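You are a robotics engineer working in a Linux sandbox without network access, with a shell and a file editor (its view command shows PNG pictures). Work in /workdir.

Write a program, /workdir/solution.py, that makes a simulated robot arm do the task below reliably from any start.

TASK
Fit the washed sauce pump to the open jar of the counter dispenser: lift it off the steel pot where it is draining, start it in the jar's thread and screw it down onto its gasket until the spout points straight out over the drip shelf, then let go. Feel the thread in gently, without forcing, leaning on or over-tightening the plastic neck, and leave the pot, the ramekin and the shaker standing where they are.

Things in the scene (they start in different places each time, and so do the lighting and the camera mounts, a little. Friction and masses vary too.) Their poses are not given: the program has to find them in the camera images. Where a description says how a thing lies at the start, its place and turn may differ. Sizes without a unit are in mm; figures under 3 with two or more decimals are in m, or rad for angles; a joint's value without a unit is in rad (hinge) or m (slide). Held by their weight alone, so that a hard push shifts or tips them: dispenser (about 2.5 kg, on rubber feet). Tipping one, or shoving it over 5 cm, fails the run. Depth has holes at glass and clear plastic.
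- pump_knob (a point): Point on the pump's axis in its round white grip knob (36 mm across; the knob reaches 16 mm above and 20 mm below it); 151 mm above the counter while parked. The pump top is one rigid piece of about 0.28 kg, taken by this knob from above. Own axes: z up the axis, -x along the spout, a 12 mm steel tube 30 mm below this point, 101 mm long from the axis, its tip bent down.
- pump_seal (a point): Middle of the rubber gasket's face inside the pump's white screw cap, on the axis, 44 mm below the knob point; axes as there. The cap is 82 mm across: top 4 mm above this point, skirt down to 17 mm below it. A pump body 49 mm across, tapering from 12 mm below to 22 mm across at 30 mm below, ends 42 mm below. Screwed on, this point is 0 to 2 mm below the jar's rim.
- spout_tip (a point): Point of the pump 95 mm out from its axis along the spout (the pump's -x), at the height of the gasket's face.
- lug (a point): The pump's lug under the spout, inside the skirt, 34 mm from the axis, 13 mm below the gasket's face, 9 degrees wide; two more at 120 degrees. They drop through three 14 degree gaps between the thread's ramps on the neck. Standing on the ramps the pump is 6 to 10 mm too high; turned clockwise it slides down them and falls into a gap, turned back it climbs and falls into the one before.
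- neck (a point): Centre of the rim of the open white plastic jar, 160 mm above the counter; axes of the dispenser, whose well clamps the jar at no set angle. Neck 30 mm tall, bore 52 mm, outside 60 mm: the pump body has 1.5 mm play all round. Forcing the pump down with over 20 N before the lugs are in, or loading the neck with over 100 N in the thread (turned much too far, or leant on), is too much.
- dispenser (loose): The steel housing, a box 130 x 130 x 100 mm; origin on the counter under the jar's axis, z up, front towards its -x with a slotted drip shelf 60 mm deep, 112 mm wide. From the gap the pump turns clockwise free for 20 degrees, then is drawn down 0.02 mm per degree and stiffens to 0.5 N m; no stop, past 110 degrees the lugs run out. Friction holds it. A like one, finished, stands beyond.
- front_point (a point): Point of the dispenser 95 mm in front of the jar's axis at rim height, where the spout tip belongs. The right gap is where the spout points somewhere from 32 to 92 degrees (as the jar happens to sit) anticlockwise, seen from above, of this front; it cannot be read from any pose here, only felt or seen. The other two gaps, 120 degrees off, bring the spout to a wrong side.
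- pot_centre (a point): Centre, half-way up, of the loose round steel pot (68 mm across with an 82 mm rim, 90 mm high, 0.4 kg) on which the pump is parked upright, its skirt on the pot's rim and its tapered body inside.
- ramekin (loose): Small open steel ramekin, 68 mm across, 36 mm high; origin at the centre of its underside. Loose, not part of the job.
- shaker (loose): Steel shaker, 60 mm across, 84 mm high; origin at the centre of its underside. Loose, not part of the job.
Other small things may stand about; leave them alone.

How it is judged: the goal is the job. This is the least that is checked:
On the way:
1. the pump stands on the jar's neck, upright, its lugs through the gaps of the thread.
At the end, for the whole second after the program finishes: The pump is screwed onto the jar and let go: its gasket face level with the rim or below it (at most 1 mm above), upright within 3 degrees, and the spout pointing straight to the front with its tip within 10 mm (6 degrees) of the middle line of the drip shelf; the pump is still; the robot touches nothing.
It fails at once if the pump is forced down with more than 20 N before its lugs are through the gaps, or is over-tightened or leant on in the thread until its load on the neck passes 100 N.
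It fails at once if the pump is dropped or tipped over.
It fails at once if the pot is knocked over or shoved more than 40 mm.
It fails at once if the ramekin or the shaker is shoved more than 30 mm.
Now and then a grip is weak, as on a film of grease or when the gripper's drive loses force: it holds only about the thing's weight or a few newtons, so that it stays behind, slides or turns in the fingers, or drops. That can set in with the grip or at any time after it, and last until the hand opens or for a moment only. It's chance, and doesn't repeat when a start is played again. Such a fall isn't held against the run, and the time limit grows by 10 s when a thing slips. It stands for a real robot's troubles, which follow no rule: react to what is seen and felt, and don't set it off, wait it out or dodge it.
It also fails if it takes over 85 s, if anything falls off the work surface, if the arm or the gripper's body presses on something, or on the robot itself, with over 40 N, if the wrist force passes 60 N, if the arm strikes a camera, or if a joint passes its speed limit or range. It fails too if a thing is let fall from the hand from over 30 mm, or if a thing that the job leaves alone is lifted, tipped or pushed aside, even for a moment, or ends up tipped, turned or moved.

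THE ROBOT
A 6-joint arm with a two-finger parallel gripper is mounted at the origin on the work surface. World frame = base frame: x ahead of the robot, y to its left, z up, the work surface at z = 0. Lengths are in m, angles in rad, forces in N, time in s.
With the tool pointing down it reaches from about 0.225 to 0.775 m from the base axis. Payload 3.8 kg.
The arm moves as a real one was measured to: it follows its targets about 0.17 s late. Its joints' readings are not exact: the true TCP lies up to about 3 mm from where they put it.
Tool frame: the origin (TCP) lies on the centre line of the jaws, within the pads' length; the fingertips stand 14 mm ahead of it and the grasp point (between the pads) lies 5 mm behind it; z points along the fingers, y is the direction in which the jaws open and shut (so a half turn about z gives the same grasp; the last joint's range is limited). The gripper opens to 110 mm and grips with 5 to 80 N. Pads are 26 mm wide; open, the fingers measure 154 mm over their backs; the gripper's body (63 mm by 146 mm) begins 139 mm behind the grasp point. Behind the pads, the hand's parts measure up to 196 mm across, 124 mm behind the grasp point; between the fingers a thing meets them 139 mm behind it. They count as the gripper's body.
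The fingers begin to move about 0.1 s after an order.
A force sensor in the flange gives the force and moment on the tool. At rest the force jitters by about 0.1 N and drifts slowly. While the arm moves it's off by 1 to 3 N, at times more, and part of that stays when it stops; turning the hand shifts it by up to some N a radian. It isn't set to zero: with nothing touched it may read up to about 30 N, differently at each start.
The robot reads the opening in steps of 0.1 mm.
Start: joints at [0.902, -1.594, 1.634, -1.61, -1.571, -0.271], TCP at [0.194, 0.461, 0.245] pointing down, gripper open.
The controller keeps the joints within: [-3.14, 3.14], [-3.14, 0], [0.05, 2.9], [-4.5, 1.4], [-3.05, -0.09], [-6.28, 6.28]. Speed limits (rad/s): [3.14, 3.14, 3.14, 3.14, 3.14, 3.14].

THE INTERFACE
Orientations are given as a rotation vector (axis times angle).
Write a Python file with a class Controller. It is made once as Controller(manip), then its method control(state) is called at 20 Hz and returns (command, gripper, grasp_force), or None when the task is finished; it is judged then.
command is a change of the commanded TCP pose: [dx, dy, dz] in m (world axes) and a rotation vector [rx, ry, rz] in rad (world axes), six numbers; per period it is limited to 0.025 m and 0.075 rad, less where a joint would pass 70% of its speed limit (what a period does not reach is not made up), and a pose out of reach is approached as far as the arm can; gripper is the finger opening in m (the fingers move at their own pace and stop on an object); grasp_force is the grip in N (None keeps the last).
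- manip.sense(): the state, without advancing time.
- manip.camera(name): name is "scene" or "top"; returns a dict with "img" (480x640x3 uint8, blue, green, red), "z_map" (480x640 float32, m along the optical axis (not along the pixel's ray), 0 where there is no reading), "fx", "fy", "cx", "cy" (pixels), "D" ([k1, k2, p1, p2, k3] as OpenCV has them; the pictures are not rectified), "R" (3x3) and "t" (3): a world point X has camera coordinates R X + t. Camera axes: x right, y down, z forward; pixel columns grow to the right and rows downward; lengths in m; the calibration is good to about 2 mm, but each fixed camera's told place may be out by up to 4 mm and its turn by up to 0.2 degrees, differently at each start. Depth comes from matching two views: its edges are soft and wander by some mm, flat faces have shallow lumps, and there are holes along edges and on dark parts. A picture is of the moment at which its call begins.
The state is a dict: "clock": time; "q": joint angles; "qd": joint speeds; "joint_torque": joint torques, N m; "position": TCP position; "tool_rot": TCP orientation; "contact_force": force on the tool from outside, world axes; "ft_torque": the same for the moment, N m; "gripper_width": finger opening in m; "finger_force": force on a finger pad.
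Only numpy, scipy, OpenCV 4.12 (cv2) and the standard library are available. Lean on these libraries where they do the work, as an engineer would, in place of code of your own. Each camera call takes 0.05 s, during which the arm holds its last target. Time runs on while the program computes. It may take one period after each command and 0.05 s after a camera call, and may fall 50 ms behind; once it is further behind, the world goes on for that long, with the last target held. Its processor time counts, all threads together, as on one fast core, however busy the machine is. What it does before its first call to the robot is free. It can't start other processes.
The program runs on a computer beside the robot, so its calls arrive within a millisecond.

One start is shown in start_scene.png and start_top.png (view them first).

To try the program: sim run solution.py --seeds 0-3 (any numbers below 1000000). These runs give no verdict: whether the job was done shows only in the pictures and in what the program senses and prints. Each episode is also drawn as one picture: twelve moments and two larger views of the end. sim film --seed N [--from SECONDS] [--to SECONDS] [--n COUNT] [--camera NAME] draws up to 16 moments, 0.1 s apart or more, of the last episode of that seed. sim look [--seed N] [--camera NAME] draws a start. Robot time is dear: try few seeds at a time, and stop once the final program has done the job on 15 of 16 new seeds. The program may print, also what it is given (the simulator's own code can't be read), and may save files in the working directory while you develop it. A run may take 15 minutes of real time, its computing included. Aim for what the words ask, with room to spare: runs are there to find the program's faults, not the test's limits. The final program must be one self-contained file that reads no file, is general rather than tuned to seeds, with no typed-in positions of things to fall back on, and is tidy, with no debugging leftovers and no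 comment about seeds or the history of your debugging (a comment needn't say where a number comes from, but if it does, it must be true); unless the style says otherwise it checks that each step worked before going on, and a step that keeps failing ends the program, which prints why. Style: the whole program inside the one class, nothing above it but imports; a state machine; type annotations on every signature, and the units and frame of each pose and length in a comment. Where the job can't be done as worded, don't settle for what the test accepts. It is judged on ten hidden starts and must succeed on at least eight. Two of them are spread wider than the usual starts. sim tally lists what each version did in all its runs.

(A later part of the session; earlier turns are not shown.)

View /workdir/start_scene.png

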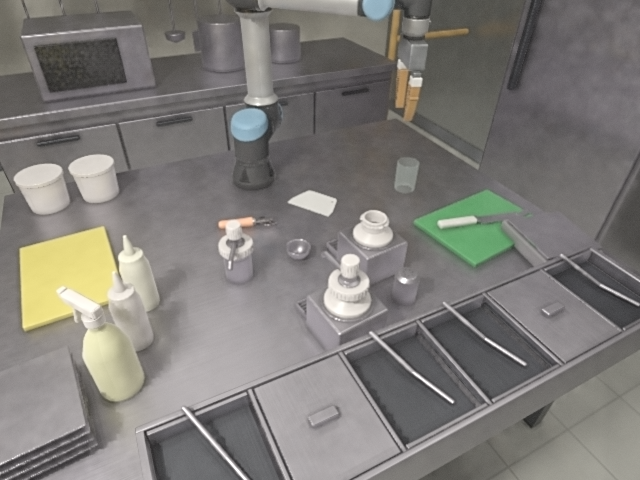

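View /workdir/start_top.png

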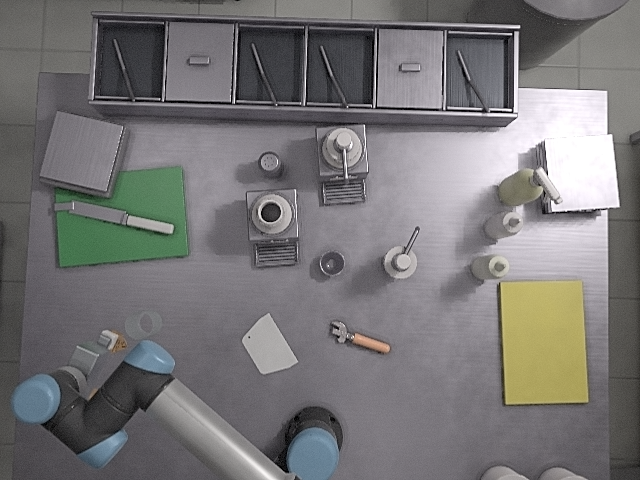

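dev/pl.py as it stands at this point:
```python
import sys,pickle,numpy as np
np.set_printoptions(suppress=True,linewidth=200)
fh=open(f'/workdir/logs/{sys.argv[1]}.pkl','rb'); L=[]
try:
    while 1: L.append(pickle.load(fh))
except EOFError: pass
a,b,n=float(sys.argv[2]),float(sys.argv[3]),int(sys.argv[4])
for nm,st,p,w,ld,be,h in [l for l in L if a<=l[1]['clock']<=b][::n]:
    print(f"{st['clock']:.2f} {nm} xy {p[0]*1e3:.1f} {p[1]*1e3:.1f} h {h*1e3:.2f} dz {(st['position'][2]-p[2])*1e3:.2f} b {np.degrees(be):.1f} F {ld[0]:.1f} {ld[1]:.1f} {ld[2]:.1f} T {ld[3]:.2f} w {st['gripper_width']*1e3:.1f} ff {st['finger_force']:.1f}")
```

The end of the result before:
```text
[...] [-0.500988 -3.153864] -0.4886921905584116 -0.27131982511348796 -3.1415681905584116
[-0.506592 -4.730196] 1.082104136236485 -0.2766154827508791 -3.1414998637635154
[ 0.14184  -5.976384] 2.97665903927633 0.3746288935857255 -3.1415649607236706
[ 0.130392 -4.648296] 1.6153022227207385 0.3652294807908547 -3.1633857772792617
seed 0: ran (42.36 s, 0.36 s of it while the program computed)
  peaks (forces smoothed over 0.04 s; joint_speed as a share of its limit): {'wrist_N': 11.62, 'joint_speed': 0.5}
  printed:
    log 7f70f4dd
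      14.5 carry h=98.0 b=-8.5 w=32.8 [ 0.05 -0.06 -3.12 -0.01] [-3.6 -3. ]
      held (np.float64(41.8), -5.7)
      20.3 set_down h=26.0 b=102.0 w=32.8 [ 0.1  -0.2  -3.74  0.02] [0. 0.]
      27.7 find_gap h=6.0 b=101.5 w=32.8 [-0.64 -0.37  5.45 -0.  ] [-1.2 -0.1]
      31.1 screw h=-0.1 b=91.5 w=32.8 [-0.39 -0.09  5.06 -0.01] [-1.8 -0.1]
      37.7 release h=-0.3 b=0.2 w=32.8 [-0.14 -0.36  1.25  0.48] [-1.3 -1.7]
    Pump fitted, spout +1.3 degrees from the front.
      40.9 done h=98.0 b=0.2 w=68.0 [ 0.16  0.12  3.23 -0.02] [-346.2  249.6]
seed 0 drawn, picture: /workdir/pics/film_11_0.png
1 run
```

```bash
cd /workdir; python3 dev/pl.py 7f70f4dd 23 38.5 3
```

View /workdir/pics/film_11_0.png

```text
23.01 set_down xy 539.9 211.3 h 18.54 dz 0.40 b 102.0 F -0.1 -0.0 0.7 T -0.01 w 32.8 ff 60.0
23.16 set_down xy 539.9 211.3 h 18.04 dz 0.41 b 102.0 F -0.1 -0.0 0.5 T -0.00 w 32.8 ff 60.0
23.31 set_down xy 539.9 211.3 h 17.53 dz 0.41 b 102.0 F -0.1 0.0 0.3 T -0.02 w 32.8 ff 60.0
23.46 set_down xy 539.9 211.3 h 17.03 dz 0.41 b 102.0 F -0.1 -0.0 0.7 T 0.01 w 32.8 ff 60.0
23.61 set_down xy 539.9 211.3 h 16.52 dz 0.40 b 102.0 F -0.1 -0.0 0.1 T -0.00 w 32.8 ff 60.0
23.76 set_down xy 539.9 211.3 h 16.02 dz 0.44 b 102.0 F -0.1 -0.0 0.5 T -0.00 w 32.8 ff 60.0
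23.91 set_down xy 539.9 211.3 h 15.50 dz 0.40 b 102.0 F -0.1 -0.0 0.2 T -0.01 w 32.8 ff 60.0
24.06 set_down xy 539.9 211.3 h 14.97 dz 0.46 b 102.0 F -0.1 -0.0 -0.5 T 0.01 w 32.8 ff 60.0
24.21 set_down xy 539.9 211.3 h 14.45 dz 0.43 b 102.0 F 0.0 0.0 -0.1 T -0.01 w 32.8 ff 60.0
24.36 set_down xy 539.9 211.3 h 13.92 dz 0.37 b 102.0 F -0.0 -0.0 0.1 T -0.01 w 32.8 ff 60.0
24.51 set_down xy 539.9 211.3 h 13.42 dz 0.38 b 102.0 F -0.0 -0.0 0.5 T -0.01 w 32.8 ff 60.0
24.66 set_down xy 539.9 211.3 h 12.92 dz 0.42 b 102.0 F -0.3 -0.1 0.8 T -0.01 w 32.8 ff 60.0
24.81 set_down xy 539.8 211.3 h 12.56 dz 0.26 b 102.0 F -1.0 -0.2 1.6 T -0.01 w 32.8 ff 60.0
24.96 set_down xy 539.7 211.3 h 12.43 dz 0.10 b 102.0 F -1.6 -0.4 2.3 T -0.02 w 32.8 ff 60.0
25.11 set_down xy 539.6 211.3 h 12.32 dz 0.00 b 102.0 F -1.7 -0.4 2.2 T -0.01 w 32.8 ff 60.0
25.26 set_down xy 539.5 211.3 h 12.19 dz -0.07 b 102.0 F -1.6 -0.4 1.8 T -0.01 w 32.8 ff 60.0
25.41 set_down xy 539.4 211.3 h 11.69 dz 0.18 b 102.0 F -1.3 -0.2 0.5 T -0.02 w 32.8 ff 60.0
25.56 set_down xy 539.3 211.3 h 11.19 dz 0.32 b 102.0 F -1.3 -0.2 0.5 T -0.01 w 32.8 ff 60.0
25.71 set_down xy 539.2 211.3 h 10.70 dz 0.32 b 102.0 F -1.1 -0.2 1.0 T -0.01 w 32.8 ff 60.0
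25.86 set_down xy 539.1 211.3 h 10.24 dz 0.30 b 102.0 F -1.1 -0.2 1.2 T -0.00 w 32.8 ff 60.0
26.01 set_down xy 539.0 211.3 h 9.87 dz 0.22 b 102.0 F -0.9 -0.2 1.5 T -0.01 w 32.8 ff 60.0
26.16 set_down xy 539.0 211.3 h 9.62 dz 0.07 b 102.0 F -0.7 -0.2 0.9 T -0.01 w 32.8 ff 60.0
26.31 set_down xy 538.9 211.3 h 9.14 dz 0.27 b 102.0 F -0.7 -0.1 0.8 T -0.02 w 32.8 ff 60.0
26.46 set_down xy 538.9 211.3 h 8.65 dz 0.33 b 102.0 F -0.6 -0.1 1.1 T -0.01 w 32.8 ff 60.0
26.61 set_down xy 538.9 211.3 h 8.17 dz 0.36 b 102.0 F -0.5 -0.1 1.0 T -0.01 w 32.8 ff 60.0
26.76 set_down xy 538.8 211.3 h 7.67 dz 0.45 b 102.0 F -0.5 -0.2 0.3 T -0.01 w 32.8 ff 60.0
26.91 set_down xy 538.8 211.3 h 7.16 dz 0.36 b 102.0 F -0.4 -0.1 0.3 T -0.02 w 32.8 ff 60.0
27.06 set_down xy 538.8 211.3 h 6.66 dz 0.40 b 102.0 F -0.3 -0.1 0.1 T -0.01 w 32.8 ff 60.0
27.21 set_down xy 538.8 211.3 h 6.16 dz 0.39 b 102.0 F -0.3 -0.1 1.0 T -0.01 w 32.8 ff 60.0
27.36 set_down xy 538.8 211.3 h 6.06 dz 0.26 b 102.0 F -0.6 -0.3 3.6 T -0.01 w 32.8 ff 60.0
27.51 set_down xy 538.7 211.2 h 6.05 dz 0.19 b 102.0 F -0.7 -0.4 5.2 T -0.01 w 32.8 ff 60.0
27.66 set_down xy 538.7 211.2 h 6.06 dz 0.14 b 102.0 F -0.7 -0.4 5.3 T 0.01 w 32.8 ff 60.0
27.81 find_gap xy 538.6 211.2 h 6.02 dz 0.25 b 100.5 F -0.5 -0.4 5.4 T 0.04 w 32.8 ff 60.0
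27.96 find_gap xy 538.6 211.2 h 5.97 dz 0.21 b 99.0 F -0.6 -0.4 5.0 T 0.04 w 32.8 ff 60.0
28.11 find_gap xy 538.6 211.2 h 5.92 dz 0.20 b 97.5 F -0.6 -0.0 4.9 T 0.03 w 32.8 ff 60.0
28.26 find_gap xy 538.5 211.2 h 5.83 dz 0.22 b 96.0 F -0.5 -0.1 3.9 T 0.03 w 32.8 ff 60.0
28.41 find_gap xy 538.5 211.2 h 5.74 dz 0.14 b 94.5 F -0.3 -0.4 4.3 T 0.01 w 32.8 ff 60.0
28.56 find_gap xy 538.5 211.2 h 5.57 dz 0.12 b 93.0 F -0.3 -0.1 1.6 T -0.00 w 32.8 ff 60.0
28.71 find_gap xy 538.5 211.2 h 5.16 dz 0.24 b 92.5 F -0.2 0.0 0.6 T -0.01 w 32.8 ff 60.0
28.86 find_gap xy 538.5 211.2 h 4.67 dz 0.34 b 92.5 F -0.2 0.1 0.5 T -0.02 w 32.8 ff 60.0
29.01 find_gap xy 538.5 211.2 h 4.18 dz 0.37 b 92.5 F -0.3 0.1 0.9 T -0.02 w 32.8 ff 60.0
29.16 find_gap xy 538.5 211.2 h 3.70 dz 0.35 b 92.5 F -0.6 -0.0 1.0 T -0.01 w 32.8 ff 60.0
29.31 find_gap xy 538.4 211.2 h 3.20 dz 0.35 b 92.5 F -0.6 0.0 0.8 T -0.02 w 32.8 ff 60.0
29.46 find_gap xy 538.4 211.2 h 2.70 dz 0.34 b 92.5 F -0.6 0.0 0.3 T -0.02 w 32.8 ff 60.0
29.61 find_gap xy 538.4 211.2 h 2.18 dz 0.37 b 92.5 F -0.6 0.0 -0.1 T -0.01 w 32.8 ff 60.0
29.76 find_gap xy 538.4 211.2 h 1.66 dz 0.37 b 92.5 F -0.4 0.1 0.4 T -0.01 w 32.8 ff 60.0
29.91 find_gap xy 538.3 211.2 h 1.14 dz 0.42 b 92.5 F -0.4 0.1 -0.2 T -0.02 w 32.8 ff 60.0
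30.06 find_gap xy 538.3 211.2 h 0.63 dz 0.44 b 92.5 F -0.3 0.0 0.5 T -0.01 w 32.8 ff 60.0
30.21 find_gap xy 538.3 211.2 h 0.13 dz 0.40 b 92.5 F -0.2 0.1 0.4 T -0.01 w 32.8 ff 60.0
30.36 find_gap xy 538.3 211.2 h -0.13 dz 0.28 b 92.5 F -0.5 -0.1 2.5 T -0.01 w 32.8 ff 60.0
30.51 find_gap xy 538.3 211.2 h -0.17 dz 0.17 b 92.5 F -1.0 -0.2 4.4 T 0.00 w 32.8 ff 60.0
30.66 find_gap xy 538.2 211.2 h -0.16 dz 0.13 b 92.5 F -1.0 -0.3 5.3 T -0.00 w 32.8 ff 60.0
30.81 find_gap xy 538.1 211.2 h -0.15 dz 0.13 b 92.5 F -0.8 -0.2 5.4 T 0.01 w 32.8 ff 60.0
30.96 find_gap xy 538.1 211.2 h -0.14 dz 0.12 b 92.5 F -0.5 -0.1 5.3 T -0.01 w 32.8 ff 60.0
31.11 screw xy 538.1 211.2 h -0.06 dz 0.03 b 90.5 F -0.3 -0.1 4.8 T -0.00 w 32.8 ff 60.0
31.26 screw xy 538.1 211.2 h 0.04 dz -0.03 b 87.5 F -0.3 0.1 3.4 T 0.04 w 32.8 ff 60.0
31.41 screw xy 538.1 211.2 h 0.12 dz -0.07 b 84.5 F -0.3 0.0 4.1 T 0.01 w 32.8 ff 60.0
31.56 screw xy 538.0 211.2 h 0.21 dz -0.12 b 81.5 F -0.3 -0.0 3.4 T 0.01 w 32.8 ff 60.0
31.71 screw xy 538.0 211.2 h 0.25 dz -0.13 b 78.5 F -0.3 -0.0 2.6 T 0.01 w 32.8 ff 60.0
31.86 screw xy 538.0 211.2 h 0.29 dz -0.15 b 75.5 F -0.1 -0.1 2.6 T 0.01 w 32.8 ff 60.0
32.01 screw xy 538.0 211.2 h 0.30 dz -0.11 b 72.4 F -0.1 0.0 2.6 T 0.00 w 32.8 ff 60.0
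32.16 screw xy 538.0 211.2 h 0.33 dz -0.15 b 69.4 F -0.2 -0.0 2.8 T -0.01 w 32.8 ff 60.0
32.31 screw xy 538.0 211.2 h 0.30 dz -0.12 b 66.4 F -0.1 0.1 1.1 T 0.01 w 32.8 ff 60.0
32.46 screw xy 538.0 211.2 h 0.30 dz -0.10 b 63.4 F -0.1 0.0 2.1 T -0.01 w 32.8 ff 60.0
32.61 screw xy 538.0 211.2 h 0.30 dz -0.10 b 60.4 F -0.1 -0.1 2.4 T 0.00 w 32.8 ff 60.0
32.76 screw xy 538.0 211.2 h 0.33 dz -0.16 b 57.4 F -0.0 0.0 3.4 T 0.00 w 32.8 ff 60.0
32.91 screw xy 538.0 211.2 h 0.31 dz -0.20 b 54.4 F 0.0 0.1 1.4 T 0.01 w 32.8 ff 60.0
33.06 screw xy 538.0 211.2 h 0.29 dz -0.15 b 51.4 F 0.2 -0.0 1.8 T 0.02 w 32.8 ff 60.0
33.21 screw xy 538.0 211.2 h 0.27 dz -0.14 b 48.4 F 0.2 -0.1 1.3 T 0.05 w 32.8 ff 60.0
33.36 screw xy 538.1 211.2 h 0.23 dz -0.16 b 45.4 F 0.5 -0.3 1.5 T 0.07 w 32.8 ff 60.0
33.51 screw xy 538.1 211.2 h 0.18 dz -0.17 b 42.4 F 0.3 -0.1 1.1 T 0.08 w 32.8 ff 60.0
33.66 screw xy 538.1 211.2 h 0.15 dz -0.09 b 39.4 F 0.3 -0.3 1.2 T 0.10 w 32.8 ff 60.0
33.81 screw xy 538.1 211.2 h 0.12 dz -0.13 b 36.4 F 0.3 -0.3 2.1 T 0.11 w 32.8 ff 60.0
33.96 screw xy 538.1 211.1 h 0.12 dz -0.19 b 33.3 F 0.2 -0.3 1.7 T 0.15 w 32.8 ff 60.0
34.11 screw xy 538.1 211.1 h 0.10 dz -0.17 b 30.3 F 0.4 -0.4 1.4 T 0.21 w 32.8 ff 60.0
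34.26 screw xy 538.2 211.1 h 0.04 dz -0.15 b 27.3 F 1.1 -0.8 0.7 T 0.23 w 32.8 ff 60.0
34.41 screw xy 538.3 211.1 h -0.04 dz -0.14 b 24.3 F 1.6 -0.6 0.5 T 0.25 w 32.8 ff 60.0
34.56 screw xy 538.4 211.0 h -0.07 dz -0.15 b 21.3 F 1.8 -0.6 1.2 T 0.24 w 32.8 ff 60.0
34.71 screw xy 538.5 211.0 h -0.10 dz -0.12 b 18.3 F 1.5 -1.0 1.6 T 0.28 w 32.8 ff 60.0
34.86 screw xy 538.7 210.9 h -0.14 dz -0.14 b 15.3 F 1.5 -1.6 0.9 T 0.34 w 32.8 ff 60.0
35.01 screw xy 538.7 210.7 h -0.21 dz -0.08 b 12.3 F 1.0 -1.6 0.1 T 0.44 w 32.8 ff 60.0
35.16 screw xy 538.8 210.6 h -0.26 dz -0.12 b 9.3 F -0.2 -2.0 1.3 T 0.46 w 32.8 ff 60.0
35.31 screw xy 538.7 210.4 h -0.21 dz -0.18 b 6.4 F -0.9 -1.8 3.8 T 0.47 w 32.8 ff 60.0
35.46 screw xy 538.7 210.2 h -0.19 dz -0.19 b 4.3 F -0.8 -1.9 2.3 T 0.51 w 32.8 ff 60.0
35.61 screw xy 538.6 210.1 h -0.20 dz -0.20 b 2.9 F -0.4 -2.0 1.5 T 0.50 w 32.8 ff 60.0
35.76 screw xy 538.6 209.9 h -0.23 dz -0.20 b 1.9 F -0.3 -1.8 1.2 T 0.52 w 32.8 ff 60.0
35.91 screw xy 538.6 209.8 h -0.26 dz -0.14 b 1.3 F -0.4 -1.4 1.6 T 0.51 w 32.8 ff 60.0
36.06 screw xy 538.6 209.7 h -0.25 dz -0.21 b 0.9 F -0.3 -1.1 2.3 T 0.49 w 32.8 ff 60.0
36.21 screw xy 538.6 209.7 h -0.25 dz -0.19 b 0.6 F -0.2 -0.8 1.7 T 0.50 w 32.8 ff 60.0
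36.36 screw xy 538.6 209.6 h -0.28 dz -0.22 b 0.4 F -0.2 -0.6 1.1 T 0.51 w 32.8 ff 60.0
36.51 screw xy 538.6 209.6 h -0.31 dz -0.17 b 0.3 F -0.3 -0.5 1.5 T 0.49 w 32.8 ff 60.0
36.66 screw xy 538.6 209.6 h -0.33 dz -0.17 b 0.2 F -0.4 -0.4 1.7 T 0.50 w 32.8 ff 60.0
36.81 screw xy 538.6 209.6 h -0.33 dz -0.19 b 0.2 F -0.4 -0.4 1.9 T 0.49 w 32.8 ff 60.0
36.96 screw xy 538.6 209.6 h -0.18 dz -0.28 b 0.2 F -0.4 -0.3 2.2 T 0.50 w 32.8 ff 60.0
37.11 screw xy 538.6 209.6 h 0.27 dz -0.76 b 0.2 F 0.2 -0.3 0.4 T 0.50 w 32.8 ff 60.0
37.26 screw xy 538.6 209.6 h 0.72 dz -1.06 b 0.2 F 1.4 -0.1 -2.8 T 0.49 w 32.8 ff 60.0
37.41 screw xy 538.6 209.6 h -0.33 dz 0.11 b 0.2 F 2.6 0.1 -7.1 T 0.47 w 32.8 ff 60.0
37.56 screw xy 538.6 209.6 h -0.33 dz -0.05 b 0.2 F 0.8 -0.2 -1.2 T 0.46 w 32.8 ff 60.0
37.71 release xy 538.6 209.6 h -0.33 dz -0.09 b 0.2 F -0.8 0.1 2.5 T -0.00 w 34.8 ff 5.0
37.86 release xy 538.6 209.6 h -0.33 dz -0.00 b 0.2 F 0.2 0.1 3.7 T -0.02 w 58.4 ff 0.0
38.01 release xy 538.6 209.6 h -0.33 dz 0.03 b 0.2 F 0.2 0.1 3.6 T -0.03 w 67.6 ff 0.0
38.16 release xy 538.6 209.6 h -0.01 dz -0.30 b 0.2 F 0.2 0.1 3.6 T -0.02 w 68.0 ff 0.0
38.31 release xy 538.6 209.6 h 11.08 dz -11.06 b 0.2 F 0.3 0.1 2.8 T -0.02 w 68.0 ff 0.0
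38.46 release xy 538.6 209.6 h 42.69 dz -35.16 b 0.2 F 0.2 0.1 2.0 T -0.03 w 68.0 ff 0.0
```

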